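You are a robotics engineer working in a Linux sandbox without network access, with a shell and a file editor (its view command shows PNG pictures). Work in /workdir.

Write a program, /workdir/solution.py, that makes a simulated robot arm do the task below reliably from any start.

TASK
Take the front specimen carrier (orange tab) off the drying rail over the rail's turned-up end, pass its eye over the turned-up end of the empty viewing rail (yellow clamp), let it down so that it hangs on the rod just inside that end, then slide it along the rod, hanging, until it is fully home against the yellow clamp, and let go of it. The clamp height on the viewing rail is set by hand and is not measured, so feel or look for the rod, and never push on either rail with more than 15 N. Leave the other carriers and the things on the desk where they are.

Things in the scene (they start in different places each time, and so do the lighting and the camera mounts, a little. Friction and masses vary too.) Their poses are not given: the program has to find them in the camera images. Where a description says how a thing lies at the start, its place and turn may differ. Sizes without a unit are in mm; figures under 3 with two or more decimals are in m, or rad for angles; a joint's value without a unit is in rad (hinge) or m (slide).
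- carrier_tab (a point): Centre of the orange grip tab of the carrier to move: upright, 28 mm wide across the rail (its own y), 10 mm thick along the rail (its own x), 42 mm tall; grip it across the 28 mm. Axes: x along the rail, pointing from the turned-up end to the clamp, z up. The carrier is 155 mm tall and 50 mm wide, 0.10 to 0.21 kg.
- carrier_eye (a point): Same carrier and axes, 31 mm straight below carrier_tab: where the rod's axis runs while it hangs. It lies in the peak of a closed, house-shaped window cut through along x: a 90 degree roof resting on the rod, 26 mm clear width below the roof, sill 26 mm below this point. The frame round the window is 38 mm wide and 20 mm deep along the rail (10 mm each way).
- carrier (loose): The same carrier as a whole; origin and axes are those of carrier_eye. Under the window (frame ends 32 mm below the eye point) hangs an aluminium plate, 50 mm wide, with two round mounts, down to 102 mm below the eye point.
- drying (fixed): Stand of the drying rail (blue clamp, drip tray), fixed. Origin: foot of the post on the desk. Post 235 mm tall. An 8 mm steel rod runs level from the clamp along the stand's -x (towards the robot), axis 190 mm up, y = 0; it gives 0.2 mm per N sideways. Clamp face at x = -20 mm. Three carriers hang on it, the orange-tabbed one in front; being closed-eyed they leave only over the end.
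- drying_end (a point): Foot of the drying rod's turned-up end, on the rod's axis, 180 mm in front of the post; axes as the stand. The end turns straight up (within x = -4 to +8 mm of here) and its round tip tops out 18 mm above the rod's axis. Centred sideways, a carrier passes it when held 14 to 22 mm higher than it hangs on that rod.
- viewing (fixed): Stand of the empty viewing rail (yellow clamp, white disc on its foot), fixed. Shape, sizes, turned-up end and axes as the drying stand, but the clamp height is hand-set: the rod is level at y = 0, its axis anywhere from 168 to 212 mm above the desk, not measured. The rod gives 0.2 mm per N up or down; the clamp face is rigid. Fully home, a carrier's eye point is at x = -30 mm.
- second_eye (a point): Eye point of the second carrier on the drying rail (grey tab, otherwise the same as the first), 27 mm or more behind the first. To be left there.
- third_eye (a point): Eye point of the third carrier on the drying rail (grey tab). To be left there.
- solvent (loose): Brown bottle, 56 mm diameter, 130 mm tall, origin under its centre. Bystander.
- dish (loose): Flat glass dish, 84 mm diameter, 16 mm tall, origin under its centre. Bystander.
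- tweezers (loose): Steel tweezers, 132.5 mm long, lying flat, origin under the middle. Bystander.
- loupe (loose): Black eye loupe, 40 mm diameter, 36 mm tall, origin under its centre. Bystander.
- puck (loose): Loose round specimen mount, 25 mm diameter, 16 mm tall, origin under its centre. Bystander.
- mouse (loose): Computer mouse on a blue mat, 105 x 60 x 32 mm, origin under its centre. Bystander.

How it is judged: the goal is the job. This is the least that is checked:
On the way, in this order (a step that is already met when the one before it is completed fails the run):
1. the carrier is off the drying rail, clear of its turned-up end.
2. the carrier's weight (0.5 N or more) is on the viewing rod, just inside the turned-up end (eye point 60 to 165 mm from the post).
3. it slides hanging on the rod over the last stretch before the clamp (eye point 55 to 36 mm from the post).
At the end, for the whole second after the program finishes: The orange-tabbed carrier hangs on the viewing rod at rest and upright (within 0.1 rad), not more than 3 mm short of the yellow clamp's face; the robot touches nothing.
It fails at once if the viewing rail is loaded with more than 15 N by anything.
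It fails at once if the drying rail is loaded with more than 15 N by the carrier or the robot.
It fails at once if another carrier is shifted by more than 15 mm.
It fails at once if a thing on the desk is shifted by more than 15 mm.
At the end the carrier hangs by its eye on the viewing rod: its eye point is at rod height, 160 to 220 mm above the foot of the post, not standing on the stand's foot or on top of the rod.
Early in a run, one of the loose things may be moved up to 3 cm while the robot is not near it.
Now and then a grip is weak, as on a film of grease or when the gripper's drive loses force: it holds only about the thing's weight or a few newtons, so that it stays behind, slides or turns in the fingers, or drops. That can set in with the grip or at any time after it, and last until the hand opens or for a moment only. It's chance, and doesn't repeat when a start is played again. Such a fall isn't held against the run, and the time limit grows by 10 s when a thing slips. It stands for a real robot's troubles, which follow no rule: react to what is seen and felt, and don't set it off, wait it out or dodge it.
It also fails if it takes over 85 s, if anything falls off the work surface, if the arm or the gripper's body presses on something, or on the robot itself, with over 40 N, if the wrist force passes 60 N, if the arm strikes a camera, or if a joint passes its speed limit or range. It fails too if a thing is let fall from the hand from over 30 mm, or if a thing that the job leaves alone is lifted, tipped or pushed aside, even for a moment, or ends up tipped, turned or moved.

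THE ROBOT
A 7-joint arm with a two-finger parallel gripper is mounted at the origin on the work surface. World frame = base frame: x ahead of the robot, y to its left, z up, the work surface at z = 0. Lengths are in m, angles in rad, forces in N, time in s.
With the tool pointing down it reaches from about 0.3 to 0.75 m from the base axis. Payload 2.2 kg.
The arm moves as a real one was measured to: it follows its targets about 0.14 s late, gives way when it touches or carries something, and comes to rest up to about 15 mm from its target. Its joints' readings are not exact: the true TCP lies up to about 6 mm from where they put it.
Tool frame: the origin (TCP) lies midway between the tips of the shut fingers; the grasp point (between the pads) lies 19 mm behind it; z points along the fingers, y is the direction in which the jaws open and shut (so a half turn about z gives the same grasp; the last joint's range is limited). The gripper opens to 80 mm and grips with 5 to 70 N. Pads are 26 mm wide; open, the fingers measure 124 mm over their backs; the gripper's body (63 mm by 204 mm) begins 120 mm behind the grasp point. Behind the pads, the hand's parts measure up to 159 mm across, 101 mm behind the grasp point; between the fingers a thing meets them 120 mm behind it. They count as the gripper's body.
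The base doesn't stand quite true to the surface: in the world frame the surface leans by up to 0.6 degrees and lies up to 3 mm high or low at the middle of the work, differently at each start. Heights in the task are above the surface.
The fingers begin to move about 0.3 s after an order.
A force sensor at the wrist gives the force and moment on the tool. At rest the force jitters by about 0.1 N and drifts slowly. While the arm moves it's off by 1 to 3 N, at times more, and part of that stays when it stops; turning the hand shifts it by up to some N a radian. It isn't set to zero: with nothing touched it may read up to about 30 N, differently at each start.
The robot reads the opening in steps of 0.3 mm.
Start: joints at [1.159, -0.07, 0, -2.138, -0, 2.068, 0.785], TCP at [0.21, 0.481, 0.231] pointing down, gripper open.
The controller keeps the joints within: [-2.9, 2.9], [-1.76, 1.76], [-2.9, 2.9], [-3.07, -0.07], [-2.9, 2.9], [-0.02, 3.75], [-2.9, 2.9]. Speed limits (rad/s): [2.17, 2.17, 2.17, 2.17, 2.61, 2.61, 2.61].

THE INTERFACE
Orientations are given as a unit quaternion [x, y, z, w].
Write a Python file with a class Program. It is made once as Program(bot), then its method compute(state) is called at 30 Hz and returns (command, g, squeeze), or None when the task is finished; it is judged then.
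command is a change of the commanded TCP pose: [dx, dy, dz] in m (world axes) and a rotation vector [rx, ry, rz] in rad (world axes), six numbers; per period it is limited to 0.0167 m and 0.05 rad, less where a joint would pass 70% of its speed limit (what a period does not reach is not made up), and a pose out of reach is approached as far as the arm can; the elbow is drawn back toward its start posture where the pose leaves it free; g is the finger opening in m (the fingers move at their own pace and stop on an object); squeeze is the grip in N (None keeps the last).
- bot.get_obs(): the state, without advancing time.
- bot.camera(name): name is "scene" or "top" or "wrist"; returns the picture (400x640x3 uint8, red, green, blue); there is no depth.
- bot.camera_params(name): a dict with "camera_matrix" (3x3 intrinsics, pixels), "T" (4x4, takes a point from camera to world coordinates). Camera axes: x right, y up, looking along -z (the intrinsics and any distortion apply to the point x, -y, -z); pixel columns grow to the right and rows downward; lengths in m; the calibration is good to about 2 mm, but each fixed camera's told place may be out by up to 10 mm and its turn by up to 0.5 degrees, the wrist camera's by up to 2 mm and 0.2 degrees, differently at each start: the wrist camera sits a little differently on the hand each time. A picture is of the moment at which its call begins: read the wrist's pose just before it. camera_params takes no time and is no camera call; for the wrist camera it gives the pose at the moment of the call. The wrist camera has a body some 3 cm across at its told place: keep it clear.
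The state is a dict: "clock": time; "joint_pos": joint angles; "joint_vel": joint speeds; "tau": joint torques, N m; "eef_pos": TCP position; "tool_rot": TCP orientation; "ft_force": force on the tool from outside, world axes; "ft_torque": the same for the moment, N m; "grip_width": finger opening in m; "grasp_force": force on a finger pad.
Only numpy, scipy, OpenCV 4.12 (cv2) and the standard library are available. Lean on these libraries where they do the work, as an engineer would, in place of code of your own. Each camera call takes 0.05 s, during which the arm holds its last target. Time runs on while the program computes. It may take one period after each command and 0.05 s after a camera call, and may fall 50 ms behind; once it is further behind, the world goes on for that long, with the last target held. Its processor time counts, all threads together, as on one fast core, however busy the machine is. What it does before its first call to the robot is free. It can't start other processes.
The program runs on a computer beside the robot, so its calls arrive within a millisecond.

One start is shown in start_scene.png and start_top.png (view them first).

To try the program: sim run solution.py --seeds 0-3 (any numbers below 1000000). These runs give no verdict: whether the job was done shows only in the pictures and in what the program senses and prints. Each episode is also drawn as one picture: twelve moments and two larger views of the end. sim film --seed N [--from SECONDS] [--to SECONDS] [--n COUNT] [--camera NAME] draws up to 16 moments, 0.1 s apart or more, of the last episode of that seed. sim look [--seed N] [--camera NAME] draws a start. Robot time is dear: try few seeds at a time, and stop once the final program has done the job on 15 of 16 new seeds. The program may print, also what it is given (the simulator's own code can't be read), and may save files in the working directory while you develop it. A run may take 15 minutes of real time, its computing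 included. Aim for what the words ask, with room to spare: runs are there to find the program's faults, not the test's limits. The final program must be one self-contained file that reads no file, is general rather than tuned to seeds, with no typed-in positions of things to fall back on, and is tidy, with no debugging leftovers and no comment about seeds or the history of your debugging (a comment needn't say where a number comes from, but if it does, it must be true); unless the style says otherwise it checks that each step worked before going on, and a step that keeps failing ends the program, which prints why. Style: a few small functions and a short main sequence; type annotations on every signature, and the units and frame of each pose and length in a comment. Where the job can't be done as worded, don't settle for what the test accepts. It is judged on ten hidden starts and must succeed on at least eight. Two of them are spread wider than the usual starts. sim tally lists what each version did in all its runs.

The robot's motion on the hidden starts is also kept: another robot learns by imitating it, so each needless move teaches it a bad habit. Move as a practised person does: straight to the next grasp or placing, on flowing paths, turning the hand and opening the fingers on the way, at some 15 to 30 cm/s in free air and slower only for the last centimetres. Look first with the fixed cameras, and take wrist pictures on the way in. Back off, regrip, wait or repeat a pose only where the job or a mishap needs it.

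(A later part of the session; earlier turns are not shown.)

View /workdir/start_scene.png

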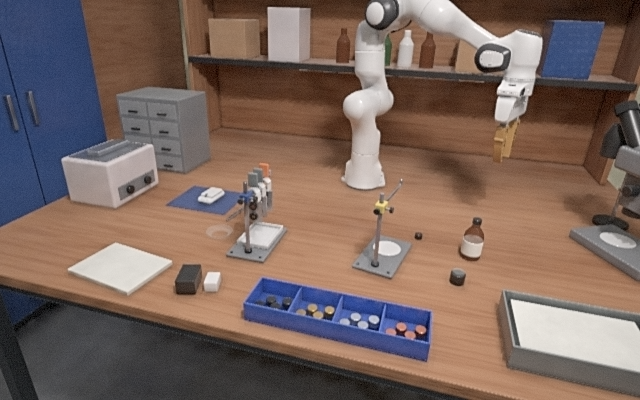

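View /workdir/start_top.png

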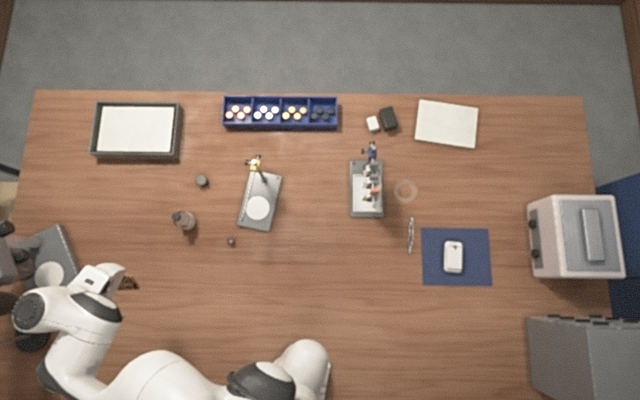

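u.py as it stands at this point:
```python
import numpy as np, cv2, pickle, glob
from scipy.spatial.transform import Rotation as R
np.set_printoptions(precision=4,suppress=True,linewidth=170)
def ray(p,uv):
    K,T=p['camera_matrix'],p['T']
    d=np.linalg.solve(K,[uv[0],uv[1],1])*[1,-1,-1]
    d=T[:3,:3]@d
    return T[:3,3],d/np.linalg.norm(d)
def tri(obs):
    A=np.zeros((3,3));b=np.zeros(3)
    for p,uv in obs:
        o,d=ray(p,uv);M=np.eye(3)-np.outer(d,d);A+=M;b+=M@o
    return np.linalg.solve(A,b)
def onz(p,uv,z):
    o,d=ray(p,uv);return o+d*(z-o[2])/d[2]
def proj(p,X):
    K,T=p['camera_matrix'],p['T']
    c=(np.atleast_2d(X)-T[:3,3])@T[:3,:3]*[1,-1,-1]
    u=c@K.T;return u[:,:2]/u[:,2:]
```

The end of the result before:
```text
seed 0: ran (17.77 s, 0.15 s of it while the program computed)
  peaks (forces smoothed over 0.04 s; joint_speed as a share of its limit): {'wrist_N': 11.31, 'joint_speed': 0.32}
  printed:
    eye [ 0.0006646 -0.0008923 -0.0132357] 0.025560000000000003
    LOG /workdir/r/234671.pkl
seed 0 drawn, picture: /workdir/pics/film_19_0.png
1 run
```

```bash
cd /workdir; python3 show.py 234671 pli 0 99 4
```

View /workdir/a.png

View /workdir/pics/film_19_0.png

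```text
0.20 [   0.0    0.0    0.0    0.0]
0.28 [   0.0    0.0    0.0    0.0]
0.53 [   0.0    0.0    0.0    0.0]
0.78 [   0.0    0.0    0.0    0.0]
1.03 [   0.0    0.0    0.0    0.0]
1.28 [   0.0    0.0    0.0    0.0]
1.53 (np.int64(37), 27) [ 644.7  135.1    2.6    4.5    5.7 -204.9  190.0 -125.7] tip[ 469.4  170.6  193.7] | [   0.0    0.0    0.0    0.0]
1.78 (np.int64(38), 35) [ 644.6  136.0    4.7    3.4    5.9 -203.1  190.0 -126.7] tip[ 469.3  171.4  195.8] | (np.int64(42), 39) [ 653.2  -84.7    1.8   -0.3    0.9   82.3  190.0    0.0] tip[ 474.0  -99.5  192.0] | [   0.0    0.0    0.0    0.0]
2.03 (np.int64(46), 44) [ 644.7  136.3    5.0    4.2    6.2 -203.1  189.9 -126.8] tip[ 469.4  171.6  196.0] | (np.int64(43), 46) [ 653.2  -83.9    2.2    0.8    1.5   82.8  181.8    0.0] tip[ 474.1  -98.9  184.3] | [   0.0    0.0    0.0    0.0]
2.28 (np.int64(44), 32) [ 644.9  136.6    5.4    4.2    6.3 -202.2  189.9 -127.1] tip[ 469.5  171.7  196.4] | (np.int64(56), 56) [ 653.3  -83.8    2.0    1.1    2.3   83.6  181.8    0.0] tip[ 474.3  -98.9  184.2] | [   0.0    0.0    0.0    0.0]
2.53 (np.int64(43), 35) [ 645.3  136.6    5.2    4.6    6.1 -202.3  189.8 -127.0] tip[ 469.9  171.7  196.1] | (np.int64(42), 43) [ 653.5  -83.9    2.0    0.6    2.2   83.5  181.9    0.0] tip[ 474.6  -98.9  184.3] | [   0.0    0.0    0.0    0.0]
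2.78 (np.int64(43), 33) [ 645.4  136.6    5.1    4.9    6.2 -202.2  189.8 -127.0] tip[ 470.1  171.6  196.0] | (np.int64(41), 41) [ 653.6  -83.9    2.1    0.4    2.2   83.5  181.9    0.0] tip[ 474.7  -98.9  184.4] | [   0.0    0.0    0.0    0.0]
3.03 (np.int64(42), 30) [ 645.5  136.7    5.0    5.1    6.4 -202.0  189.8 -127.1] tip[ 470.1  171.6  195.9] | (np.int64(41), 41) [ 653.9  -83.8    2.1    0.2    2.2   83.6  182.0    0.0] tip[ 474.9  -98.8  184.5] | [   0.0    0.0    0.0    0.0]
3.28 (np.int64(41), 41) [ 654.1  -83.8    2.1   -0.1    2.1   83.6  182.0    0.0] tip[ 475.1  -98.7  184.5] | [   0.0    0.0    0.0    0.0]
3.53 (np.int64(41), 41) [ 654.1  -83.7    2.1   -0.2    2.1   83.5  182.1    0.0] tip[ 475.1  -98.7  184.6] | [   0.0    0.0    0.0    0.0]
3.78 (np.int64(41), 41) [ 654.1  -83.7    2.1   -0.5    2.0   83.6  182.1    0.0] tip[ 475.1  -98.6  184.6] | [   0.0    0.0    0.0    0.0]
4.03 (np.int64(41), 41) [ 654.1  -83.7    2.1   -0.5    2.0   83.7  182.1    0.0] tip[ 475.1  -98.6  184.6] | [   0.0    0.0    0.0    0.0]
4.28 (np.int64(41), 41) [ 654.1  -83.6    2.0   -0.5    1.8   83.8  182.2    0.0] tip[ 475.1  -98.6  184.5] | [   0.0    0.0    0.0    0.0]
4.53 (np.int64(41), 41) [ 653.9  -83.6    2.0   -0.6    1.8   83.8  182.2    0.0] tip[ 474.9  -98.5  184.5] | [   0.0    0.0    0.0    0.0]
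4.78 (np.int64(39), 39) [ 654.0  -83.5    2.0   -0.5    1.8   83.8  182.2    0.0] tip[ 474.9  -98.5  184.5] | [   0.0    0.0    0.0    0.0]
5.03 (np.int64(35), 33) [ 654.0  -83.4    1.9   -0.5    2.0   83.8  182.2    0.0] tip[ 475.0  -98.3  184.4] | [   0.0    0.0    0.0    0.0]
5.28 (np.int64(28), 28) [ 654.0  -83.3    1.8   -0.5    2.1   83.9  182.2    0.0] tip[ 475.0  -98.3  184.4] | [   0.0    0.0    0.0    0.0]
5.53 (np.int64(23), 22) [ 654.1  -83.3    1.8   -0.5    2.1   84.1  182.2    0.0] tip[ 475.1  -98.3  184.3] | [   0.0    0.0    0.0    0.0]
5.78 [   0.0    0.0    0.0    0.0]
6.03 (np.int64(20), 20) [ 654.1  -83.1    1.9   -0.2    2.2   84.1  182.2    0.0] tip[ 475.2  -98.2  184.5] | [   0.0    0.0    0.0    0.0]
6.28 (np.int64(28), 26) [ 654.2  -83.1    2.1    1.3    3.2   85.1  182.1    0.0] tip[ 475.4  -98.6  184.7] | [   0.0    0.0    0.0    0.0]
6.53 (np.int64(31), 29) [ 654.2  -83.4    2.3    3.8    3.9   86.4  181.6    0.0] tip[ 475.7  -99.5  184.6] | [   0.0    0.0    0.0    0.0]
6.78 (np.int64(34), 31) [ 654.2  -83.5    2.4    6.2    4.1   87.2  180.9    0.0] tip[ 475.7 -100.3  184.0] | [   0.0    0.0    0.0    0.0]
7.03 (np.int64(42), 39) [ 654.1  -83.6    2.5    7.3    4.6   86.8  180.5    0.0] tip[ 475.8 -100.5  183.8] | [   0.0    0.0    0.0    0.0]
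7.28 (np.int64(52), 50) [ 654.2  -83.7    2.7    7.8    4.7   85.6  180.4    0.0] tip[ 475.8 -100.5  183.9] | [   0.0    0.0    0.0    0.0]
7.53 (np.int64(56), 51) [ 654.2  -83.7    2.9    8.1    4.6   84.5  180.3    0.0] tip[ 475.8 -100.3  184.0] | [   0.0    0.0    0.0    0.0]
7.78 (np.int64(56), 52) [ 654.3  -83.7    3.0    8.3    4.7   83.6  180.3    0.0] tip[ 475.9 -100.1  184.1] | [   0.0    0.0    0.0    0.0]
8.03 (np.int64(56), 50) [ 654.3  -83.6    3.1    8.4    4.7   83.3  180.2    0.0] tip[ 475.9 -100.0  184.2] | [   0.0    0.0    0.0    0.0]
8.28 (np.int64(56), 49) [ 654.3  -83.5    3.2    8.6    4.6   83.2  180.2    0.0] tip[ 475.9 -100.0  184.2] | [   0.0    0.0    0.0    0.0]
8.53 (np.int64(60), 51) [ 654.3  -83.4    3.3    8.8    4.5   82.7  180.2    0.0] tip[ 475.8  -99.8  184.3] | [   0.0    0.0    0.0    0.0]
8.78 (np.int64(63), 56) [ 654.3  -83.4    3.4    8.8    4.3   82.5  180.2    0.0] tip[ 475.8  -99.7  184.4] | [   0.0    0.0    0.0    0.0]
9.03 (np.int64(65), 53) [ 654.3  -83.3    3.5    8.8    4.3   82.4  180.2    0.0] tip[ 475.8  -99.6  184.5] | [   0.0    0.0    0.0    0.0]
9.28 (np.int64(63), 54) [ 654.4  -83.2    3.5    8.9    4.4   82.5  180.2    0.0] tip[ 475.9  -99.6  184.4] | [   0.0    0.0    0.0    0.0]
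9.53 (np.int64(66), 52) [ 654.5  -83.2    3.5    8.9    4.5   82.8  180.2    0.0] tip[ 476.0  -99.6  184.4] | [   0.0    0.0    0.0    0.0]
9.78 (np.int64(63), 52) [ 654.5  -83.3    3.4    9.0    4.6   83.0  180.1    0.0] tip[ 476.1  -99.7  184.3] | [   0.0    0.0    0.0    0.0]
10.03 (np.int64(64), 50) [ 654.5  -83.3    3.4    9.1    4.7   83.2  180.1    0.0] tip[ 476.1  -99.8  184.3] | [   0.0    0.0    0.0    0.0]
10.28 (np.int64(63), 51) [ 654.4  -83.2    3.3    9.2    4.8   83.3  180.0    0.0] tip[ 476.0  -99.8  184.2] | [   0.0    0.0    0.0    0.0]
10.53 (np.int64(63), 50) [ 654.3  -83.2    3.3    9.3    4.9   83.4  180.0    0.0] tip[ 475.9  -99.8  184.1] | [   0.0    0.0    0.0    0.0]
10.78 (np.int64(63), 51) [ 654.3  -83.1    3.2    9.5    5.0   83.5  179.9    0.0] tip[ 476.0  -99.7  184.0] | [   0.0    0.0    0.0    0.0]
11.03 (np.int64(63), 53) [ 654.5  -83.0    3.2    9.5    5.1   83.6  179.9    0.0] tip[ 476.2  -99.7  184.0] | [   0.0    0.0    0.0    0.0]
11.28 (np.int64(62), 53) [ 654.5  -83.0    3.3    9.6    5.1   83.5  179.9    0.0] tip[ 476.2  -99.6  184.1] | [   0.0    0.0    0.0    0.0]
11.53 (np.int64(62), 49) [ 654.4  -83.0    3.3    9.6    5.2   83.7  179.9    0.0] tip[ 476.1  -99.6  184.1] | [   0.0    0.0    0.0    0.0]
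11.78 (np.int64(55), 45) [ 654.4  -82.9    3.4    9.5    5.1   83.9  179.9    0.0] tip[ 476.1  -99.7  184.2] | [   0.0    0.0    0.0    0.0]
12.03 (np.int64(51), 39) [ 654.4  -82.9    3.5    9.5    5.0   84.0  179.8    0.0] tip[ 476.1  -99.6  184.3] | [   0.0    0.0    0.0    0.0]
12.28 (np.int64(46), 32) [ 654.3  -82.9    3.7    9.4    5.0   83.9  179.8    0.0] tip[ 476.0  -99.6  184.4] | [   0.0    0.0    0.0    0.0]
12.53 (np.int64(44), 29) [ 654.3  -82.9    3.8    9.4    5.0   84.1  179.8    0.0] tip[ 476.0  -99.7  184.5] | [   0.0    0.0    0.0    0.0]
12.78 (np.int64(40), 21) [ 654.2  -83.0    3.9    9.3    5.0   83.9  179.8    0.0] tip[ 475.9  -99.6  184.6] | [   0.0    0.0    0.0    0.0]
13.03 (np.int64(37), 16) [ 654.2  -83.0    3.9    9.3    5.0   83.9  179.8    0.0] tip[ 475.9  -99.6  184.6] | [   0.0    0.0    0.0    0.0]
13.28 (np.int64(33), 15) [ 654.2  -83.0    3.9    9.3    5.0   83.9  179.8    0.0] tip[ 475.9  -99.6  184.6] | [   0.0    0.0    0.0    0.0]
13.53 (np.int64(33), 14) [ 654.2  -83.0    3.9    9.3    5.0   83.9  179.8    0.0] tip[ 475.9  -99.6  184.6] | [   0.0    0.0    0.0    0.0]
13.78 (np.int64(31), 14) [ 654.2  -83.0    3.9    9.3    5.0   83.9  179.8    0.0] tip[ 475.9  -99.6  184.6] | [   0.0    0.0    0.0    0.0]
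14.03 (np.int64(32), 14) [ 654.2  -83.0    3.9    9.3    5.0   83.9  179.8    0.0] tip[ 475.9  -99.6  184.6] | [   0.0    0.0    0.0    0.0]
14.28 (np.int64(33), 15) [ 654.2  -83.0    3.9    9.3    5.0   83.9  179.8    0.0] tip[ 475.9  -99.6  184.6] | [   0.0    0.0    0.0    0.0]
14.53 (np.int64(33), 15) [ 654.2  -83.0    3.9    9.3    5.0   83.9  179.8    0.0] tip[ 475.9  -99.6  184.6] | [   0.0    0.0    0.0    0.0]
14.78 (np.int64(33), 15) [ 654.2  -83.0    3.9    9.3    5.0   83.9  179.8    0.0] tip[ 475.9  -99.6  184.6] | [   0.0    0.0    0.0    0.0]
15.03 (np.int64(37), 19) [ 654.1  -82.8    4.0    9.2    5.1   83.8  179.8    0.0] tip[ 475.8  -99.5  184.7] | [   0.0    0.0    0.0    0.0]
15.28 (np.int64(46), 26) [ 654.3  -82.8    4.1    9.1    5.2   83.6  179.8    0.0] tip[ 476.0  -99.4  184.9] | [   0.0    0.0    0.0    0.0]
15.53 (np.int64(47), 27) [ 654.3  -82.8    4.3    8.9    5.3   83.4  179.8    0.0] tip[ 476.0  -99.3  185.0] | [   0.0    0.0    0.0    0.0]
15.78 (np.int64(52), 39) [ 654.0  -82.7    4.5    8.8    5.4   83.1  179.8    0.0] tip[ 475.8  -99.1  185.2] | [   0.0    0.0    0.0    0.0]
16.03 (np.int64(58), 44) [ 653.6  -82.6    4.5    8.7    5.3   82.9  179.8    0.0] tip[ 475.3  -99.0  185.2] | [   0.0    0.0    0.0    0.0]
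16.28 (np.int64(62), 50) [ 653.6  -82.6    4.6    8.6    5.3   83.1  179.8    0.0] tip[ 475.3  -99.0  185.3] | [   0.0    0.0    0.0    0.0]
 0.00 [-501.2  243.3   40.9] e [   0.0    0.0    0.0] r [   0.0    0.0    0.0] push [   0.5   -0.3    0.3] F [   0.0    0.0    0.0] 80.4 0 main:375 travel:314
 0.43 [-499.5  242.8   41.0] e [  10.8   -7.4    7.0] r [   0.1   -0.3   -3.5] push [  27.1  -18.1   16.4] F [  -0.9    0.1    0.0] 80.4 0 main:375 travel:314
 0.62 [-475.0  231.2   47.5] e [   0.2   -4.8    8.0] r [   4.2   -5.7    8.1] push [  30.3  -26.6   28.2] F [  -1.4    0.8   -1.0] 77.2 0 main:375 travel:314
 0.75 [-450.8  217.2   59.6] e [  11.7  -13.3   13.3] r [   2.3   -9.2  -42.4] push [  44.2  -37.0   33.1] F [  -1.9    0.9   -0.6] 64.8 0 main:375 travel:314
 0.93 [-406.7  187.8   83.3] e [   9.8  -10.8    7.7] r [  -6.4   -9.5  -98.7] push [  41.5  -36.0   26.9] F [  -0.3   -0.0   -0.4] 56.2 0 main:375 travel:314
 1.12 [-363.0  155.7  103.7] e [  -6.9    4.2   -2.5] r [  -9.1   -5.0  -51.8] push [  32.9  -25.3   16.8] F [  -0.5    0.2   -0.1] 55.9 0 main:375 travel:314
 1.25 [-335.1  136.5  113.2] e [   8.1   -3.9    1.7] r [ -12.0   -2.1 -161.9] push [  46.2  -31.4   18.2] F [  -0.0    0.2   -0.1] 55.9 0 main:375 travel:314
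 1.43 [-292.8  108.0  124.9] e [  10.3   -3.6    0.7] r [ -16.2    1.7 -212.5] push [  47.6  -29.1   13.9] F [   0.3    0.5   -0.4] 55.9 0 main:375 travel:314
 1.62 [-245.1   87.8  131.1] e [  -4.5    8.6   -5.4] r [ -21.6    8.6 -144.9] push [  37.1  -24.5    4.6] F [  -0.3    0.5   -0.1] 55.9 0 main:375 travel:314
 1.75 [-217.1   67.3  133.7] e [   5.7   -3.5   -3.6] r [ -18.0   14.3 -181.2] push [  44.7  -34.0   -0.1] F [   0.3    0.8    0.3] 55.9 0 main:375 travel:314
 1.93 [-178.4   31.7  128.4] e [   7.2   -0.3   -5.7] r [ -10.2   12.8  -72.4] push [  42.6  -22.7  -11.4] F [   0.8   -0.5    0.2] 55.9 0 main:375 travel:314
 2.12 [-143.6    2.6  115.2] e [  -7.3   13.7   -3.1] r [   4.8    9.1   29.7] push [  21.6   -1.0  -23.6] F [   0.8   -1.0    0.7] 55.9 0 main:375 travel:314
 2.25 [-127.3   -4.7   97.8] e [  -5.3    8.0  -10.6] r [  11.7    6.7   50.4] push [   9.0    3.7  -28.0] F [   0.8   -1.5    0.7] 55.9 0 main:375 travel:314
 2.43 [-117.6   -4.8   69.7] e [ -10.9    5.0   -2.6] r [  20.5   -0.1   50.7] push [  -5.9    4.5  -11.5] F [   1.3   -0.5   -0.7] 55.9 0 main:376 travel:314
 2.62 [-120.9   -1.7   54.8] e [  -7.5    1.7    3.7] r [  21.6   -3.3   42.9] push [  -6.2    1.4   -5.4] F [   0.7   -0.5   -0.6] 55.9 0 main:376 travel:314
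 2.75 [-122.6   -0.3   48.2] e [  -5.7    0.2   -2.9] r [  18.4   -1.7   37.4] push [  -6.9   -0.5  -13.3] F [   0.7   -0.2   -0.0] 55.9 0 main:376 travel:314
 2.93 [-125.8   -1.2   34.4] e [  -2.5    1.2   -2.5] r [  14.4   -1.7   30.3] push [  -4.5    1.9  -12.6] F [   0.9   -0.5   -0.2] 55.9 0 main:376 travel:314
 3.12 [-128.5   -1.1   21.9] e [   0.3    1.1    1.7] r [   7.1    0.5   21.9] push [   0.0    2.7   -7.5] F [   0.8   -0.7    0.1] 55.9 0 main:376 travel:314
 3.25 [-129.5   -1.0   15.6] e [   1.4    0.9   -0.4] r [   5.0    0.3   17.0] push [   2.6    3.1   -3.7] F [   0.5   -0.8   -0.2] 55.9 0 main:378 hold:320
 3.43 [-128.5   -0.8   11.8] e [   0.4    0.8    2.3] r [   3.9   -0.6   11.5] push [   1.4    3.5    3.8] F [   0.5   -0.7   -0.3] 55.9 0 main:381 hold:320
 3.62 [-128.5   -0.6   11.8] e [   0.4    0.6    2.3] r [   2.6   -0.8    6.4] push [   1.8    3.8    5.8] F [   0.3   -0.4   -0.0] 55.9 0 main:381 hold:320
 3.75 [-128.5   -0.3   12.0] e [   0.4    0.3    2.1] r [   1.9   -0.7    4.1] push [   2.1    3.6    7.0] F [   0.3   -0.4   -0.3] 48.3 0 main:381 hold:320
 3.93 [-127.7    0.1   12.9] e [  -0.4   -0.1    1.2] r [   0.8    1.0    2.2] push [   0.7    2.9    6.8] F [   0.4   -0.6   -0.3] 30.4 1 main:381 hold:320
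 4.12 [-127.8    1.0   13.2] e [  -0.3   -1.0    1.3] r [  -1.3    1.3    1.2] push [   0.6    0.8   14.6] F [   0.3    0.1   -1.1] 25.6 40 main:386 travel:314
 4.25 [-127.3    0.8   15.2] e [  -0.8   -0.3    7.3] r [  -1.1    0.2    1.6] push [  -1.4    1.8   26.9] F [   0.6   -0.4   -2.0] 25.6 40 main:386 travel:314
 4.43 [-126.5    2.1   27.1] e [  -7.0   -1.3    3.1] r [  -2.4   -0.6    0.4] push [ -18.1   -0.6   17.6] F [   0.8   -0.5   -1.9] 25.6 40 main:386 travel:314
 4.62 [-135.4    5.1   35.2] e [  -4.0   -4.3   -3.8] r [  -6.9   -1.7  -11.4] push [ -21.8   -7.3    4.1] F [   1.0   -0.6   -1.6] 25.6 40 main:387 travel:314
 4.75 [-145.9    4.6   33.3] e [  -5.7   -3.7   -1.6] r [  -7.5   -9.6  -14.8] push [ -24.0   -7.6    6.8] F [   1.6   -0.7   -1.9] 25.6 40 main:387 travel:314
 4.93 [-163.4    3.4   31.3] e [  -1.6   -2.5    0.4] r [  -9.5  -18.4  -10.2] push [ -17.0   -8.3   10.3] F [   0.6   -0.5   -2.0] 25.6 40 main:387 travel:314
 5.12 [-176.8    2.4   33.4] e [   3.4   -1.5   -1.7] r [ -11.4  -13.1   -6.0] push [ -11.6   -8.3    5.8] F [   0.8   -0.6   -1.7] 25.6 40 main:387 travel:314
 5.25 [-185.2    1.5   33.4] e [  -1.3   -0.6   -1.7] r [  -9.8   -8.8   -4.1] push [ -17.3   -7.2    4.5] F [   0.8   -1.2   -1.3] 25.6 40 main:387 travel:314
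 5.43 [-199.1    1.5   30.8] e [   0.5   -0.6    0.9] r [  -5.2   -7.3   -3.0] push [ -13.1   -8.7    9.4] F [   0.5   -0.5   -1.9] 25.6 40 main:388 travel:314
 5.62 [-211.2   -0.5   31.4] e [   1.5   -2.1    0.2] r [  -2.2   -5.7   -1.9] push [ -20.0  -32.1    8.0] F [   0.7   -0.3   -1.7] 25.6 40 main:388 travel:314
 5.75 [-221.4  -13.5   31.2] e [  -6.7  -16.2   -0.6] r [   5.2   -3.6   15.7] push [ -21.0  -54.6    6.6] F [   1.0    1.5   -1.1] 25.6 40 main:388 travel:314
 5.93 [-233.4  -55.7   31.0] e [  -1.7  -14.5   -1.7] r [   6.8    1.1   37.7] push [ -10.3  -55.8    4.7] F [   0.6   -0.2   -1.1] 25.6 40 main:388 travel:314
 6.12 [-235.5 -106.7   30.3] e [   0.1   10.3   -2.0] r [   0.2    8.2   12.2] push [  -4.3  -35.4    2.7] F [   0.7    0.0   -1.0] 25.6 40 main:388 travel:314
 6.25 [-235.0 -135.8   28.4] e [   3.1   -1.6   -1.5] r [  -3.1    9.7   25.9] push [   4.0  -43.0    2.2] F [  -0.1   -0.8   -1.0] 25.6 40 main:388 travel:314
 6.43 [-258.0  116.9   35.4] e [   3.1   -6.7    0.4] r [  -4.5    6.3   23.9] push [  -3.5  -47.3    5.4] F [  -0.3   -0.7   -1.9] 25.6 40 main:388 travel:314
 6.62 [-262.0   76.4   32.7] e [   6.9    8.6    2.0] r [  -5.5    3.3   -6.3] push [   7.8  -38.5    7.8] F [  -0.1   -0.1   -1.7] 25.6 40 main:388 travel:314
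 6.75 [-262.1   50.6   34.3] e [  12.1   -6.5   -1.0] r [ -11.8   11.9   -2.1] push [  19.3  -45.2    4.2] F [   0.4   -0.5   -1.8] 25.6 40 main:388 travel:314
 6.93 [-253.4   17.3   37.7] e [  17.4   -3.4   -5.2] r [ -11.1   22.8   -5.9] push [  31.3  -29.1   -1.8] F [  -0.5   -1.1   -0.8] 25.6 40 main:388 travel:314
 7.12 [-234.8   -4.3   36.6] e [   9.3    9.2   -4.5] r [   8.0   16.0   -8.0] push [  25.1   -4.6   -2.1] F [  -0.1   -1.1   -1.2] 25.6 40 main:388 travel:314
 7.25 [-222.2   -7.1   32.5] e [   7.0    8.5   -0.6] r [  11.4    3.2   -6.0] push [  19.6    0.5    2.8] F [   0.6   -0.9   -1.5] 25.6 40 main:389 travel:314
 7.43 [-210.1   -3.4   29.2] e [   2.7    4.4    2.5] r [  11.9   -6.4   -6.1] push [  15.2   -0.3    9.4] F [   0.9   -0.6   -1.8] 25.6 40 main:389 travel:314
 7.62 [-201.2   -0.7   32.1] e [  -1.7    1.5   -0.5] r [   6.5    0.4   -3.3] push [   5.2   -3.7    4.7] F [   0.7   -0.1   -1.8] 25.6 40 main:390 hold:320
 7.75 [-199.6   -1.7   32.9] e [  -1.3    2.4   -1.3] r [   5.4    2.2   -1.7] push [   2.9   -0.6    2.4] F [   0.7   -0.3   -1.4] 25.6 40 main:390 hold:320
 7.93 [-200.0   -2.2   32.3] e [  -0.8    2.7   -0.7] r [   4.0    0.9    0.4] push [   2.9    2.5    2.5] F [   0.6   -0.4   -1.7] 25.6 40 main:390 hold:320
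 8.12 [-199.3    0.1   32.2] e [  -1.4    0.3   -0.8] r [   2.9    0.8   -0.1] push [   4.8   -0.7    1.8] F [   0.0    0.0    0.0] 25.6 40 main:392 travel:314
 8.25 [-199.0    1.3   31.7] e [   3.8   -0.8   -0.2] r [   0.1   -0.1   -0.3] push [  16.8   -3.0    2.5] F [  -0.1    0.0    0.2] 25.6 40 main:392 travel:314
 8.43 [-192.9    1.5   31.1] e [   6.9   -1.0    0.5] r [  -2.7   -1.0   -0.3] push [  25.1   -4.0    3.9] F [  -0.7   -0.2   -0.1] 25.6 40 main:392 travel:314
 8.62 [-178.3    0.5   31.9] e [  -1.7   -0.1   -0.4] r [  -0.0    1.9    0.4] push [  14.8   -2.8    2.3] F [  -0.2   -0.1   -0.2] 25.6 40 main:392 travel:314
 8.75 [-170.6    0.4   30.4] e [  -0.0    0.2    1.2] r [   2.5   -0.3   -0.2] push [  15.4   -2.1    5.4] F [   0.3   -0.2   -0.1] 25.6 40 main:392 travel:314
 8.93 [-162.2    0.1   29.9] e [   1.1    0.6    1.7] r [   3.2    0.5    0.1] push [  16.3   -1.2    8.1] F [  -0.1   -0.0   -0.3] 25.6 40 main:392 travel:314
 9.12 [-152.6    0.3   32.5] e [  -3.0    0.4   -0.9] r [   2.1    5.8    0.7] push [   5.6   -0.9   -0.7] F [  -0.4   -0.5    0.2] 25.6 40 main:393 travel:314
 9.25 [-150.3    0.6   30.2] e [  -2.6    0.2   -4.0] r [   2.0    1.1   -0.1] push [   2.1   -1.2   -9.8] F [   0.5   -0.1    0.9] 25.6 40 main:393 travel:314
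 9.43 [-151.4   -0.3   20.4] e [  -1.3    0.0   -0.0] r [   1.1  -11.9   -0.0] push [   2.8   -0.1   -3.8] F [  -0.0    0.0    0.2] 25.6 40 main:399
 9.62 [-150.7   -0.5   14.0] e [  -2.1    0.0   -0.0] r [  -0.1   -8.9    0.1] push [  -0.5    0.1    1.4] F [   0.3    0.1    0.2] 25.6 40 main:399
 9.75 [-150.2    0.3   13.2] e [  -2.6    0.0   -0.0] r [  -1.0   -6.9   -0.5] push [  -2.9   -0.7    1.0] F [  -0.3    0.6    1.7] 25.6 40 main:399
 9.93 [-150.2    0.4   12.1] e [  -2.6    0.0   -0.0] r [  -0.7   -4.9   -0.4] push [  -5.4   -0.7    1.0] F [  -0.6    1.2    3.3] 25.6 40 main:399
10.12 [-150.3    0.4   11.9] e [  -2.5    0.0   -0.0] r [  -0.9   -0.6   -0.3] push [  -7.6   -0.7    0.1] F [  -0.4    1.4    4.2] 25.6 40 main:399
10.25 [-150.4    0.5   11.9] e [  -2.4    0.0   -0.0] r [  -0.6    3.2   -0.1] push [  -9.1   -0.8   -1.1] F [   0.5    1.6    4.4] 25.6 40 main:399
10.43 [-150.5    0.5   11.7] e [  -2.3    0.0   -0.0] r [   0.0    6.7   -0.1] push [ -11.0   -0.8   -2.1] F [   1.2    1.5    4.6] 25.6 40 main:399
10.62 [-150.6    0.5   11.6] e [  -2.2    0.0   -0.0] r [   0.2    7.7   -0.0] push [ -12.8   -0.8   -3.0] F [   1.9    1.6    4.9] 25.6 40 main:399
10.75 [-150.6    0.6   11.5] e [   0.2   -0.0    0.0] r [   0.1    7.6    0.0] push [  -3.7   -0.9   -2.5] F [   1.9    1.6    5.4] 25.6 40 main:403
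10.93 [-150.4    0.8   11.8] e [   8.3   -0.0    0.0] r [   0.6    7.9   -0.7] push [  11.7   -1.2   -2.1] F [   0.5    0.7    5.2] 25.6 40 main:403
11.12 [-146.6    0.9   12.8] e [  10.5   -0.0    0.0] r [   1.4    6.1   -2.4] push [  19.2   -1.3   -2.9] F [  -1.9    0.1    3.7] 25.6 40 main:403
11.25 [-139.3    0.9   12.5] e [  11.8   -0.0    0.0] r [   1.3    4.0   -3.6] push [  22.7   -1.4   -2.9] F [  -2.2    0.4    3.3] 25.6 40 main:403
11.43 [-126.4    0.9   12.4] e [   8.0   -0.0    0.0] r [   0.8    1.5   -5.3] push [  21.4   -1.4   -2.9] F [  -1.9    0.2    4.1] 25.6 40 main:403
11.62 [-113.3    0.9   12.7] e [   1.4   -0.0    0.0] r [  -0.0    0.5   -7.1] push [  15.3   -1.4   -3.3] F [  -2.1    0.3    4.2] 25.6 40 main:403
11.75 [-106.0    0.9   12.5] e [   2.6   -0.0    0.0] r [  -0.4   -1.1   -8.5] push [  19.0   -1.4   -2.7] F [  -1.8    0.3    5.3] 25.6 40 main:403
11.93 [ -96.3    0.9   12.8] e [   2.0   -0.0    0.0] r [  -1.1   -0.6   -9.8] push [  18.0   -1.4   -2.7] F [  -1.5    0.5    4.5] 25.6 40 main:403
12.12 [ -86.9    0.9   13.1] e [  -1.0    0.0   -0.0] r [  -0.4   -0.5   -6.7] push [  14.7   -1.5   -3.0] F [  -1.8    0.6    4.2] 25.6 40 main:403
12.25 [ -80.5    1.0   12.9] e [   1.2   -0.0    0.0] r [   0.2   -1.1   -4.6] push [  19.0   -1.5   -2.6] F [  -1.8    0.9    4.6] 25.6 40 main:403
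12.43 [ -71.2    1.0   13.0] e [   1.0   -0.0    0.0] r [   0.4   -0.6   -2.5] push [  17.4   -1.6   -2.6] F [  -1.8    1.0    4.2] 25.6 40 main:403
12.62 [ -62.3    1.1   13.2] e [  -1.5    0.0   -0.0] r [   0.5   -0.6   -1.2] push [  14.5   -1.7   -2.7] F [  -1.8    1.3    4.5] 25.6 40 main:403
12.75 [ -56.3    1.1   13.1] e [   1.0   -0.0    0.0] r [   0.6   -1.3   -0.9] push [  19.2   -1.7   -2.4] F [  -2.0    0.9    4.6] 25.6 40 main:403
12.93 [ -46.9    1.1   13.1] e [   0.8   -0.0    0.0] r [   0.7   -0.7   -0.4] push [  17.6   -1.7   -2.3] F [  -1.8    0.9    4.3] 25.6 40 main:403
13.12 [ -38.3    1.1   13.3] e [  -2.2    0.0   -0.0] r [   0.6   -0.6   -0.2] push [   9.6   -1.8   -2.3] F [  -1.7    0.9    4.5] 25.6 40 main:403
13.25 [ -35.0    1.1   13.1] e [  -2.0    0.0   -0.0] r [   0.3   -1.6   -0.3] push [   7.2   -1.7   -1.7] F [  -1.6    1.1    5.2] 25.6 40 main:403
13.43 [ -34.6    1.1   13.4] e [   0.0   -0.0    0.0] r [  -0.6   -1.6   -0.1] push [   9.5   -1.8   -1.8] F [  -2.0    1.0    4.2] 25.6 40 main:403
13.62 [ -32.7    1.1   13.4] e [  -0.2    0.0   -0.0] r [  -1.0   -0.0    0.5] push [   9.6   -1.8   -1.9] F [  -2.0    1.1    3.7] 25.6 40 main:403
13.75 [ -30.9    1.1   13.4] e [   0.1   -0.0    0.0] r [  -1.2    0.2    0.6] push [  10.1   -1.8   -1.9] F [  -1.7    0.8    4.0] 25.6 40 main:403
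13.93 [ -30.6    1.2   13.5] e [   2.0   -0.0    0.0] r [  -2.3   -4.7    0.9] push [  14.3   -1.8   -1.7] F [  -3.1    0.8    4.8] 25.6 40 main:403
14.12 [ -30.4    1.2   13.6] e [   3.4   -0.0    0.0] r [  -3.5  -10.6    1.3] push [  20.0   -1.8   -1.5] F [  -4.6    0.7    4.8] 25.6 40 main:403
14.25 [ -30.2    1.2   13.7] e [   5.3   -0.0    0.0] r [  -4.3  -15.2    1.6] push [  26.0   -1.9   -1.2] F [  -7.0    0.5    5.3] 25.6 40 main:403
14.43 [ -30.1    1.2   13.7] e [   0.0    0.0    0.0] r [  -5.2  -20.7    2.0] push [  21.6   -1.9   -1.2] F [  -8.6    0.3    5.8] 25.6 40 main:404 hold:320
14.62 [ -30.1    1.2   13.7] e [   0.0    0.0    0.0] r [  -5.7  -20.6    2.0] push [  21.6   -1.9   -1.2] F [  -8.6    0.3    5.9] 25.6 40 main:406 hold:320
14.75 [ -30.0    1.2   13.7] e [   0.0    0.0    0.0] r [  -5.9  -20.4    2.1] push [  21.6   -1.9   -1.2] F [  -9.2    0.2    6.1] 25.6 40 main:406 hold:320
14.93 [ -29.8    1.2   13.7] e [   0.0    0.0    0.0] r [  -6.1  -19.6    2.1] push [  21.3   -1.9   -1.2] F [  -9.4    0.6    5.8] 26.1 14 main:406 hold:320
15.12 [ -13.6    0.6   13.8] e [   0.0    0.0    0.0] r [   0.0   28.6   -0.1] push [   5.2   -1.4   -1.3] F [  -1.3    0.2    1.8] 41.5 0 main:406 hold:320
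15.25 [ -12.1    2.1   11.5] e [  -0.5   -0.7    1.5] r [  -0.5   10.5   -0.1] push [  12.9   -2.8    8.5] F [  -0.3    0.2    1.4] 53.7 0 main:408 travel:314
15.43 [  -6.4    2.5   15.8] e [ -10.2   -1.3   10.1] r [  -0.6   30.5   -0.1] push [  -5.5   -4.1   30.5] F [   0.4    0.0    0.8] 55.9 0 main:408 travel:314
15.62 [  -9.9    1.3   35.6] e [ -11.2   -0.5    5.5] r [  -3.9   16.3    2.8] push [ -13.4   -3.4   38.0] F [   0.3   -0.1    0.8] 55.9 0 main:408 travel:314
15.75 [ -14.7    0.7   55.7] e [ -13.7   -0.3   11.2] r [  -5.9   12.8    5.8] push [ -14.1   -3.0   35.5] F [   1.0   -0.4    0.9] 55.9 0 main:408 travel:314
15.93 [ -23.2    1.1   83.6] e [ -10.2   -1.2    1.3] r [  -6.9   13.0    7.0] push [ -12.9   -4.4   15.4] F [   0.5    0.3    1.9] 55.9 0 main:408 travel:314
16.12 [ -29.6    0.6   95.0] e [  -4.6   -0.8   -6.1] r [  -3.2    9.0    5.9] push [  -7.1   -4.4   -2.2] F [  -0.1    0.1    2.3] 55.9 0 main:409 hold:320
16.25 [ -30.9    0.2   93.8] e [  -3.5   -0.4   -3.9] r [  -1.7    5.5    5.5] push [  -7.3   -4.0   -2.4] F [   0.1   -0.1    1.9] 55.9 0 main:409 hold:320
16.43 [ -33.6    0.2   90.1] e [  -0.8   -0.4   -0.2] r [  -1.1   -2.3    5.1] push [  -4.0   -4.4    3.1] F [  -0.2   -0.2    1.3] 55.9 0 main:409 hold:320
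cpu max [0.053, 0.054, 0.061, 0.061, 0.221]
```

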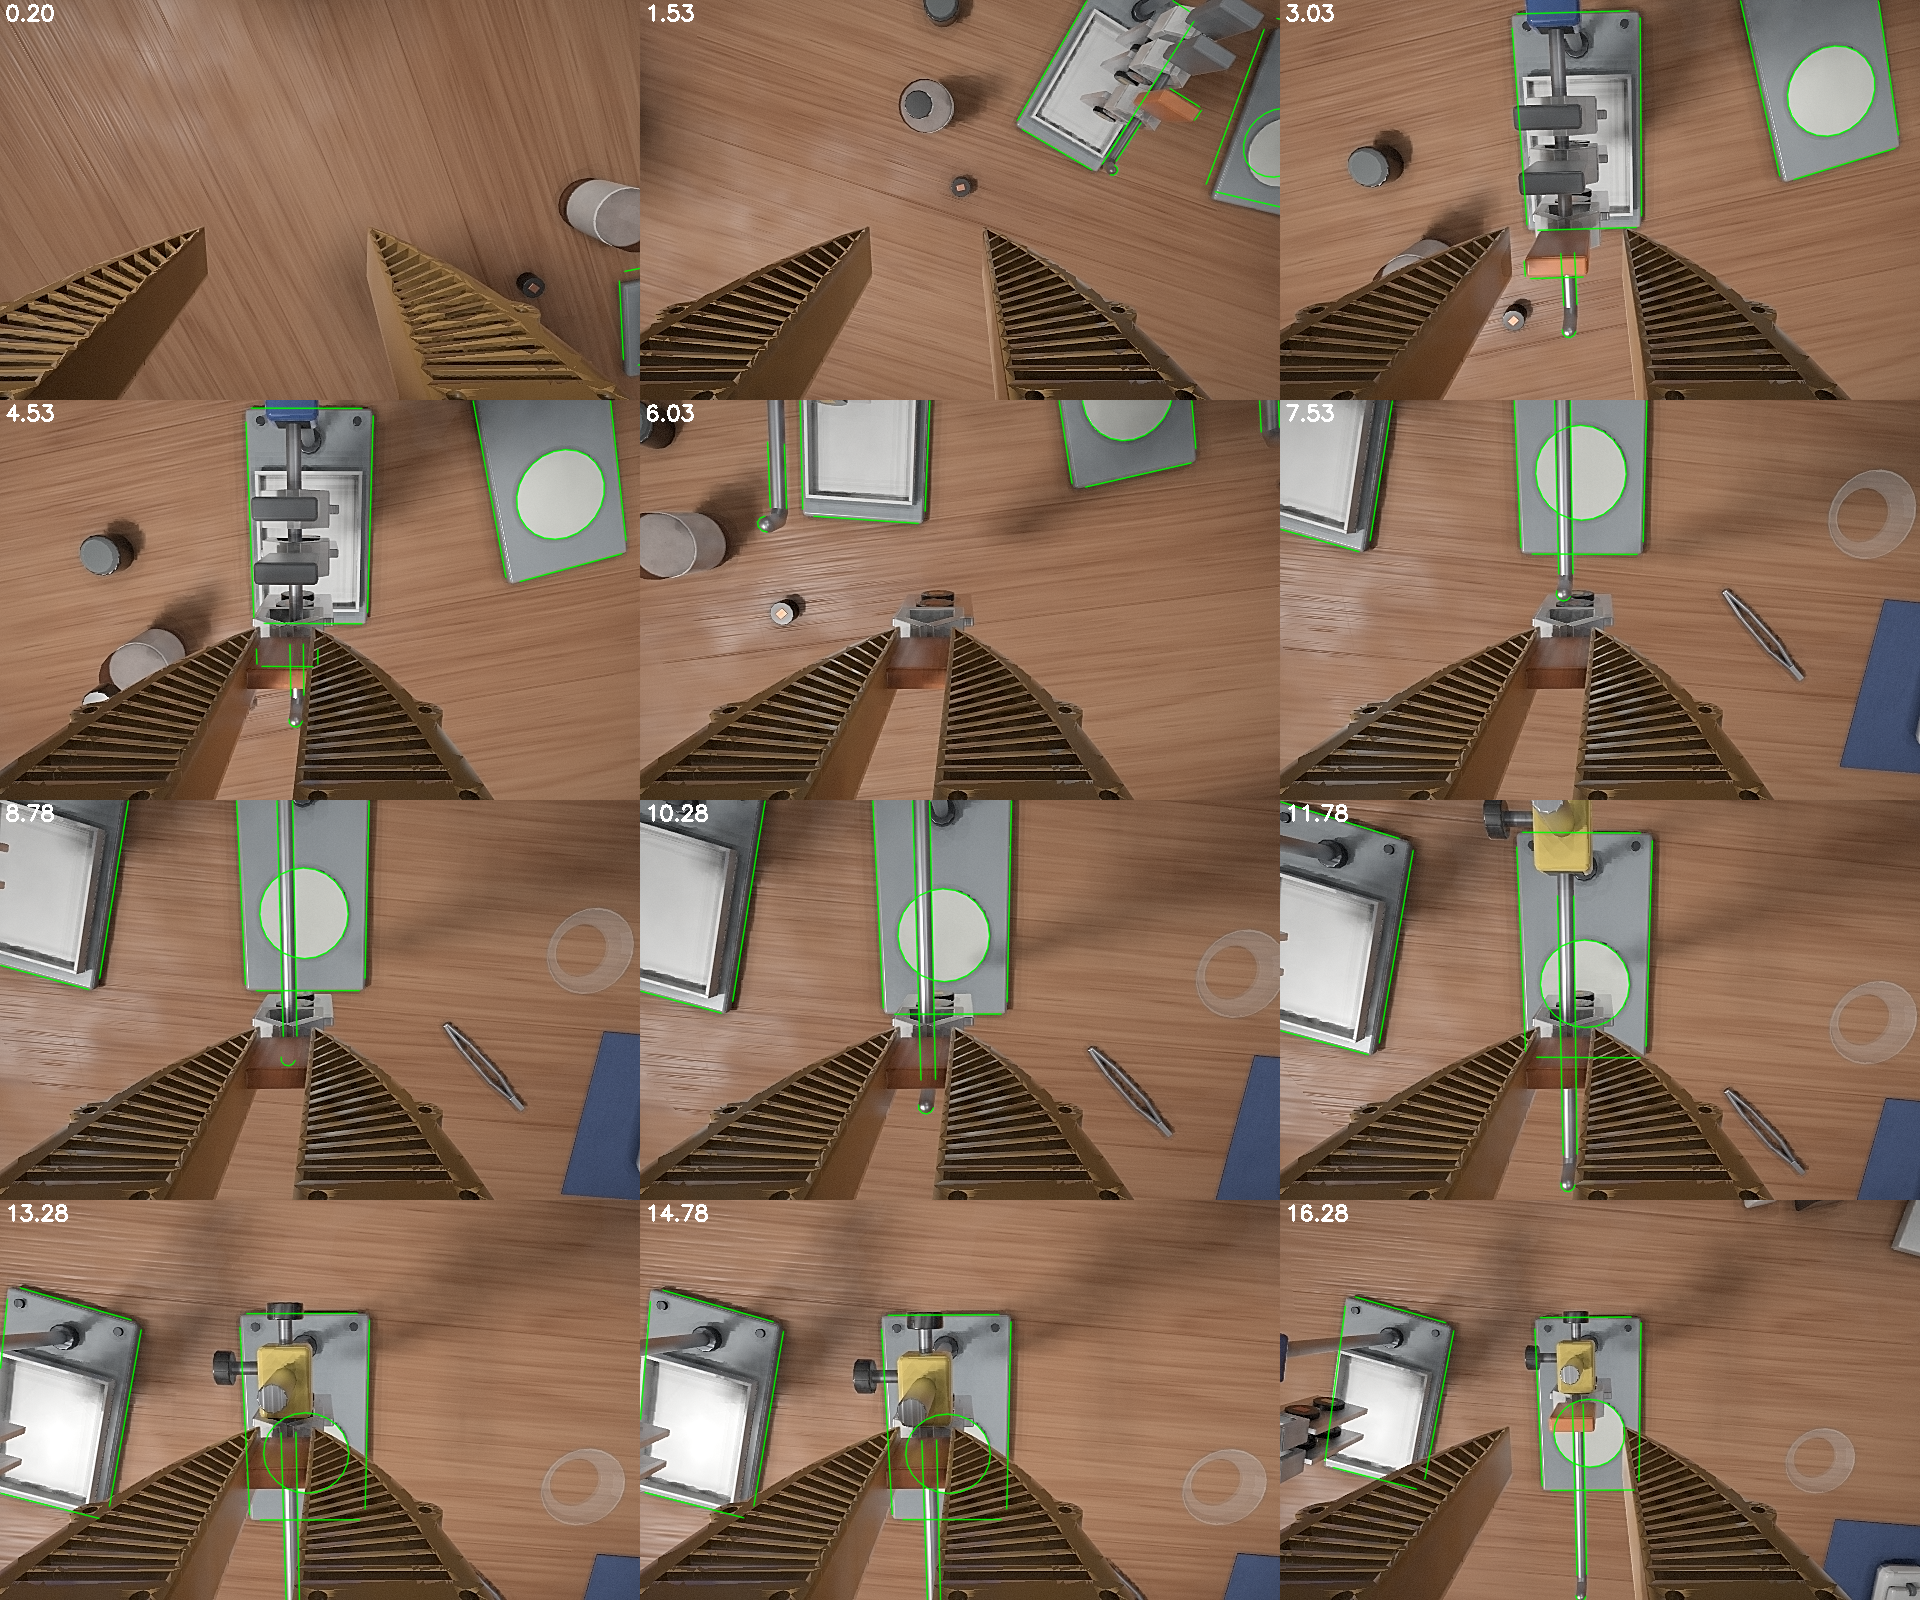

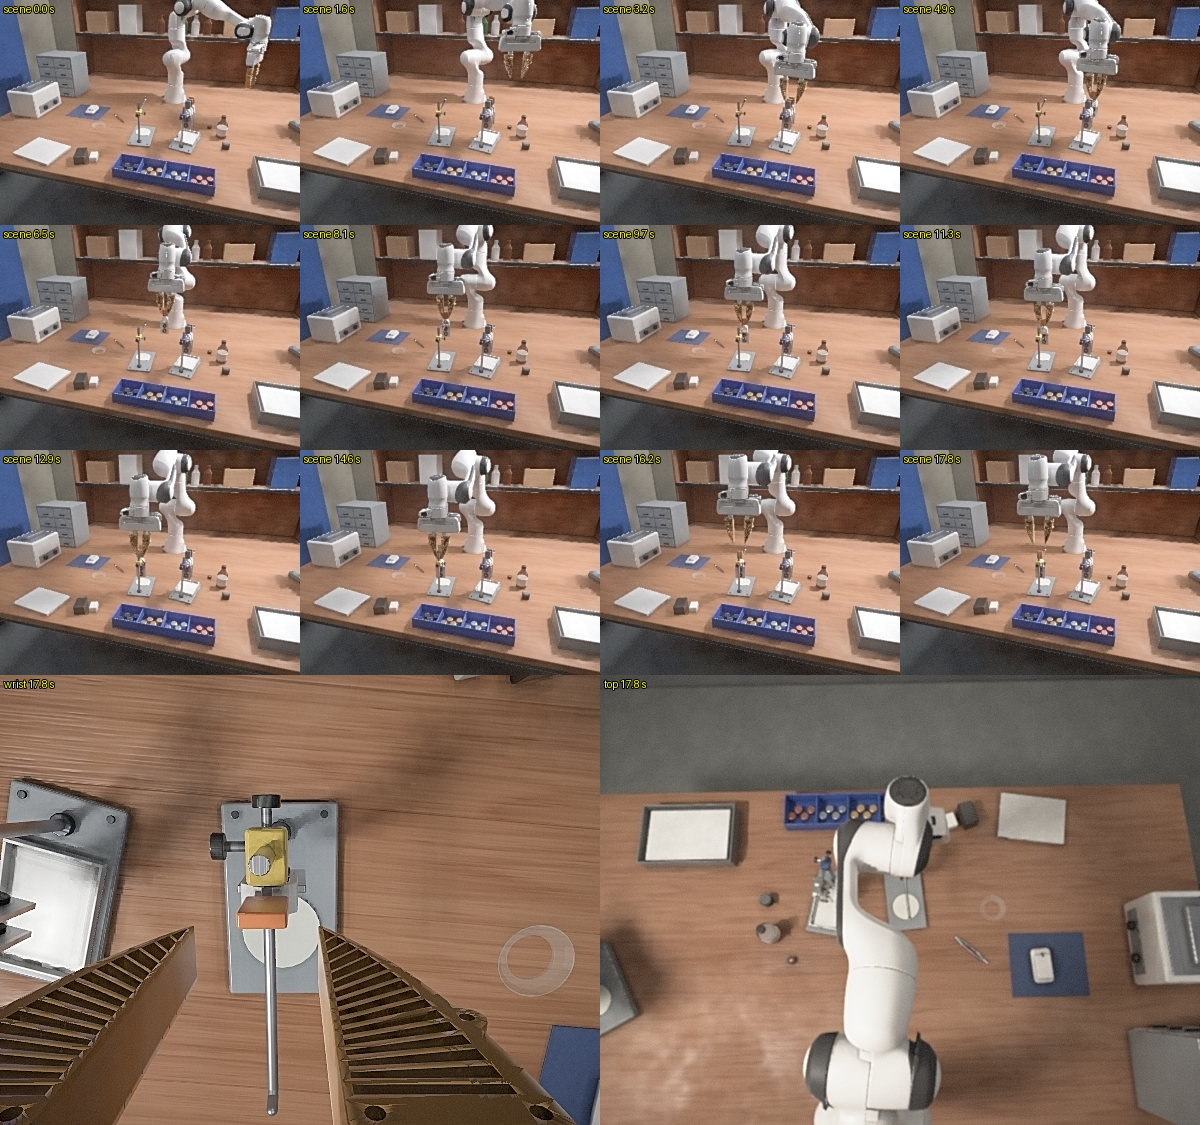

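```bash
cd /workdir; cat > arm.py <<'E'
from u import *
from scipy.optimize import least_squares
DH=[(0,.333,0),(0,0,-1),(0,.316,1),(.0825,0,1),(-.0825,.384,-1),(0,0,1),(.088,0,1)]
def fk(q,L=0.107):
    T=np.eye(4);Z=[];O=[]
    for (a,d,al),t in zip(DH,q):
        ca,sa=(1,0) if al==0 else (0,al);c,s=np.cos(t),np.sin(t)
        T=T@np.array([[c,-s,0,a],[s*ca,c*ca,-sa,-d*sa],[s*sa,c*sa,ca,d*ca],[0,0,0,1]]);Z.append(T[:3,2]);O.append(T[:3,3])
    p=T[:3,3]+L*T[:3,2];Z=np.array(Z);O=np.array(O)
    return p,T[:3,:3],np.vstack([np.cross(Z,p-O).T,Z.T])
if __name__=='__main__':
    log=pickle.load(open('d/survey.pkl','rb'))[0]
    for st,p,q in log[::25]:
        P,Rm,J=fk(st['joint_pos'],0);print('%.1f'%st['clock'],(st['eef_pos']-P)@Rm,(R.from_matrix(Rm).inv()*R.from_quat(st['tool_rot'])).as_rotvec(),st['joint_pos'].round(3),st['tau'].round(2))
E
python3 arm.py; which gcc g++ cc; python3 -c "import numba"
```

```text
0.0 [-0.     -0.      0.3123] [ 0.    -0.    -0.785] [ 1.159 -0.069 -0.001 -2.137 -0.     2.068  0.785] [  0.02 -27.77   0.    22.64   0.55   2.41  -0.02]
0.9 [-0.     -0.      0.3123] [ 0.    -0.    -0.785] [ 1.084 -0.118 -0.077 -2.163 -0.     2.036  0.879] [ -2.4  -29.68  -1.2   22.56  -0.33   2.04   0.38]
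1.9 [-0.     -0.      0.3123] [ 0.    -0.    -0.785] [ 0.72  -0.21  -0.274 -2.094 -0.039  1.903  1.219] [  1.46 -21.24   3.82  23.6    0.2    1.98   0.32]
2.8 [-0.     -0.      0.3123] [ 0.    -0.    -0.785] [ 0.598 -0.132 -0.263 -1.984 -0.039  1.865  1.302] [ -1.47 -25.32   1.57  24.79   1.08   2.07   0.39]
3.7 [-0.     -0.      0.3123] [ 0.    -0.    -0.785] [ 0.531 -0.124 -0.2   -1.984 -0.038  1.865  1.303] [ -1.48 -24.35   1.23  23.19   1.41   2.84   0.14]
4.5 [-0.     -0.      0.3123] [ 0.    -0.    -0.785] [ 0.475 -0.028 -0.16  -1.992 -0.025  1.954  1.303] [ -1.4  -30.36   0.76  23.49   1.4    2.72  -0.24]
5.4 [-0.     -0.      0.3123] [ 0.    -0.    -0.785] [ 0.441 -0.032 -0.119 -2.007 -0.024  1.96   1.303] [ -0.81 -32.76   1.32  21.69   1.4    2.62   0.27]
6.2 [-0.     -0.      0.3123] [ 0.    -0.    -0.785] [ 0.441 -0.225 -0.043 -2.288 -0.024  2.046  1.365] [ -0.6  -24.59   0.54  22.33   1.33   2.72   0.4 ]
7.1 [-0.     -0.      0.3123] [ 0.    -0.    -0.785] [ 0.438 -0.225 -0.043 -2.289 -0.023  2.047  1.365] [ -2.42 -25.1   -1.3   22.56   1.     2.59  -0.03]
8.0 [-0.     -0.      0.3123] [ 0.    -0.    -0.785] [ 0.297 -0.239 -0.16  -2.262 -0.026  2.026  1.144] [ -0.71 -23.58   1.89  24.08  -0.18   2.06  -0.38]
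8.8 [-0.     -0.      0.3123] [ 0.    -0.    -0.785] [ 0.267 -0.239 -0.127 -2.261 -0.026  2.025  1.142] [ -1.53 -23.47   1.16  24.27   0.27   2.11  -0.42]
9.7 [-0.     -0.      0.3123] [ 0.    -0.    -0.785] [ 0.201 -0.022 -0.138 -2.018 -0.021  2.008  0.877] [ -1.   -31.06   0.33  24.14   1.44   2.04  -0.33]
10.5 [-0.     -0.      0.3123] [ 0.    -0.    -0.785] [ 0.176  0.008 -0.117 -1.983 -0.019  1.997  0.86 ] [ -1.57 -31.06   0.48  24.52   1.38   2.1   -0.4 ]
11.5 [-0.     -0.      0.3123] [ 0.    -0.    -0.785] [ 0.082 -0.095 -0.132 -2.122 -0.019  2.005  0.713] [ -0.84 -29.36   0.35  22.56   0.07   2.74  -0.4 ]
12.5 [-0.     -0.      0.3123] [ 0.    -0.    -0.785] [-0.021 -0.275 -0.176 -2.335 -0.042  2.044  0.539] [ -1.48 -22.76   1.71  22.33  -0.03   2.78  -0.38]
13.3 [-0.     -0.      0.3123] [ 0.    -0.    -0.785] [-0.064 -0.275 -0.134 -2.336 -0.042  2.046  0.533] [ -1.4  -22.25   1.39  23.2    0.72   2.79  -0.38]
14.2 [-0.     -0.      0.3123] [ 0.    -0.    -0.785] [-0.067 -0.001 -0.08  -1.969 -0.015  1.979  0.533] [ -1.84 -32.18   0.08  24.05   1.43   2.04   0.39]
15.1 [-0.     -0.      0.3123] [ 0.    -0.    -0.785] [-0.081  0.02  -0.067 -1.943 -0.015  1.968  0.533] [ -1.72 -31.68   0.37  24.66   1.43   2.12   0.38]
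15.9 [-0.     -0.      0.3123] [ 0.    -0.    -0.785] [-0.21   0.079 -0.118 -1.866 -0.009  1.953  0.38 ] [  0.34 -33.17   0.91  24.59   1.55   2.09  -0.36]
16.7 [-0.     -0.      0.3123] [ 0.     0.    -0.785] [-0.234  0.1   -0.107 -1.84  -0.007  1.945  0.363] [ -1.82 -33.69   0.07  24.73   1.32   2.14  -0.28]
17.6 [-0.     -0.      0.3123] [ 0.    -0.    -0.785] [-0.248 -0.157 -0.069 -2.195  0.077  2.21   0.346] [  0.   -29.57   0.61  22.17   1.44   3.06  -0.41]
18.4 [-0.     -0.      0.3123] [ 0.    -0.    -0.785] [-0.184 -0.981 -0.031 -2.999  0.234  2.556  0.324] [ 0.84 -0.74  0.22 24.39  1.29  3.73  0.01]
19.3 [-0.     -0.      0.3123] [ 0.    -0.    -0.785] [-0.184 -0.988 -0.031 -3.004  0.235  2.559  0.324] [ 0.94 -1.39  0.46 23.8   1.25  3.71  0.08]
20.2 [-0.     -0.      0.3123] [ 0.    -0.    -0.785] [-0.09  -1.019  0.452 -2.99   0.354  2.565  0.874] [ 0.43  0.28 -6.94 23.7   1.55  3.07  0.31]
21.0 [-0.     -0.      0.3123] [ 0.    -0.    -0.785] [-0.09  -0.998  0.735 -2.876  0.373  2.508  1.236] [ -0.22   3.53 -12.35  20.92  -0.12   3.35   0.38]
which: no gcc in (/usr/local/sbin:/usr/local/bin:/usr/sbin:/usr/bin:/sbin:/bin)
which: no g++ in (/usr/local/sbin:/usr/local/bin:/usr/sbin:/usr/bin:/sbin:/bin)
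which: no cc in (/usr/local/sbin:/usr/local/bin:/usr/sbin:/usr/bin:/sbin:/bin)
Traceback (most recent call last):
  File "<string>", line 1, in <module>
    import numba
ModuleNotFoundError: No module named 'numba'
```

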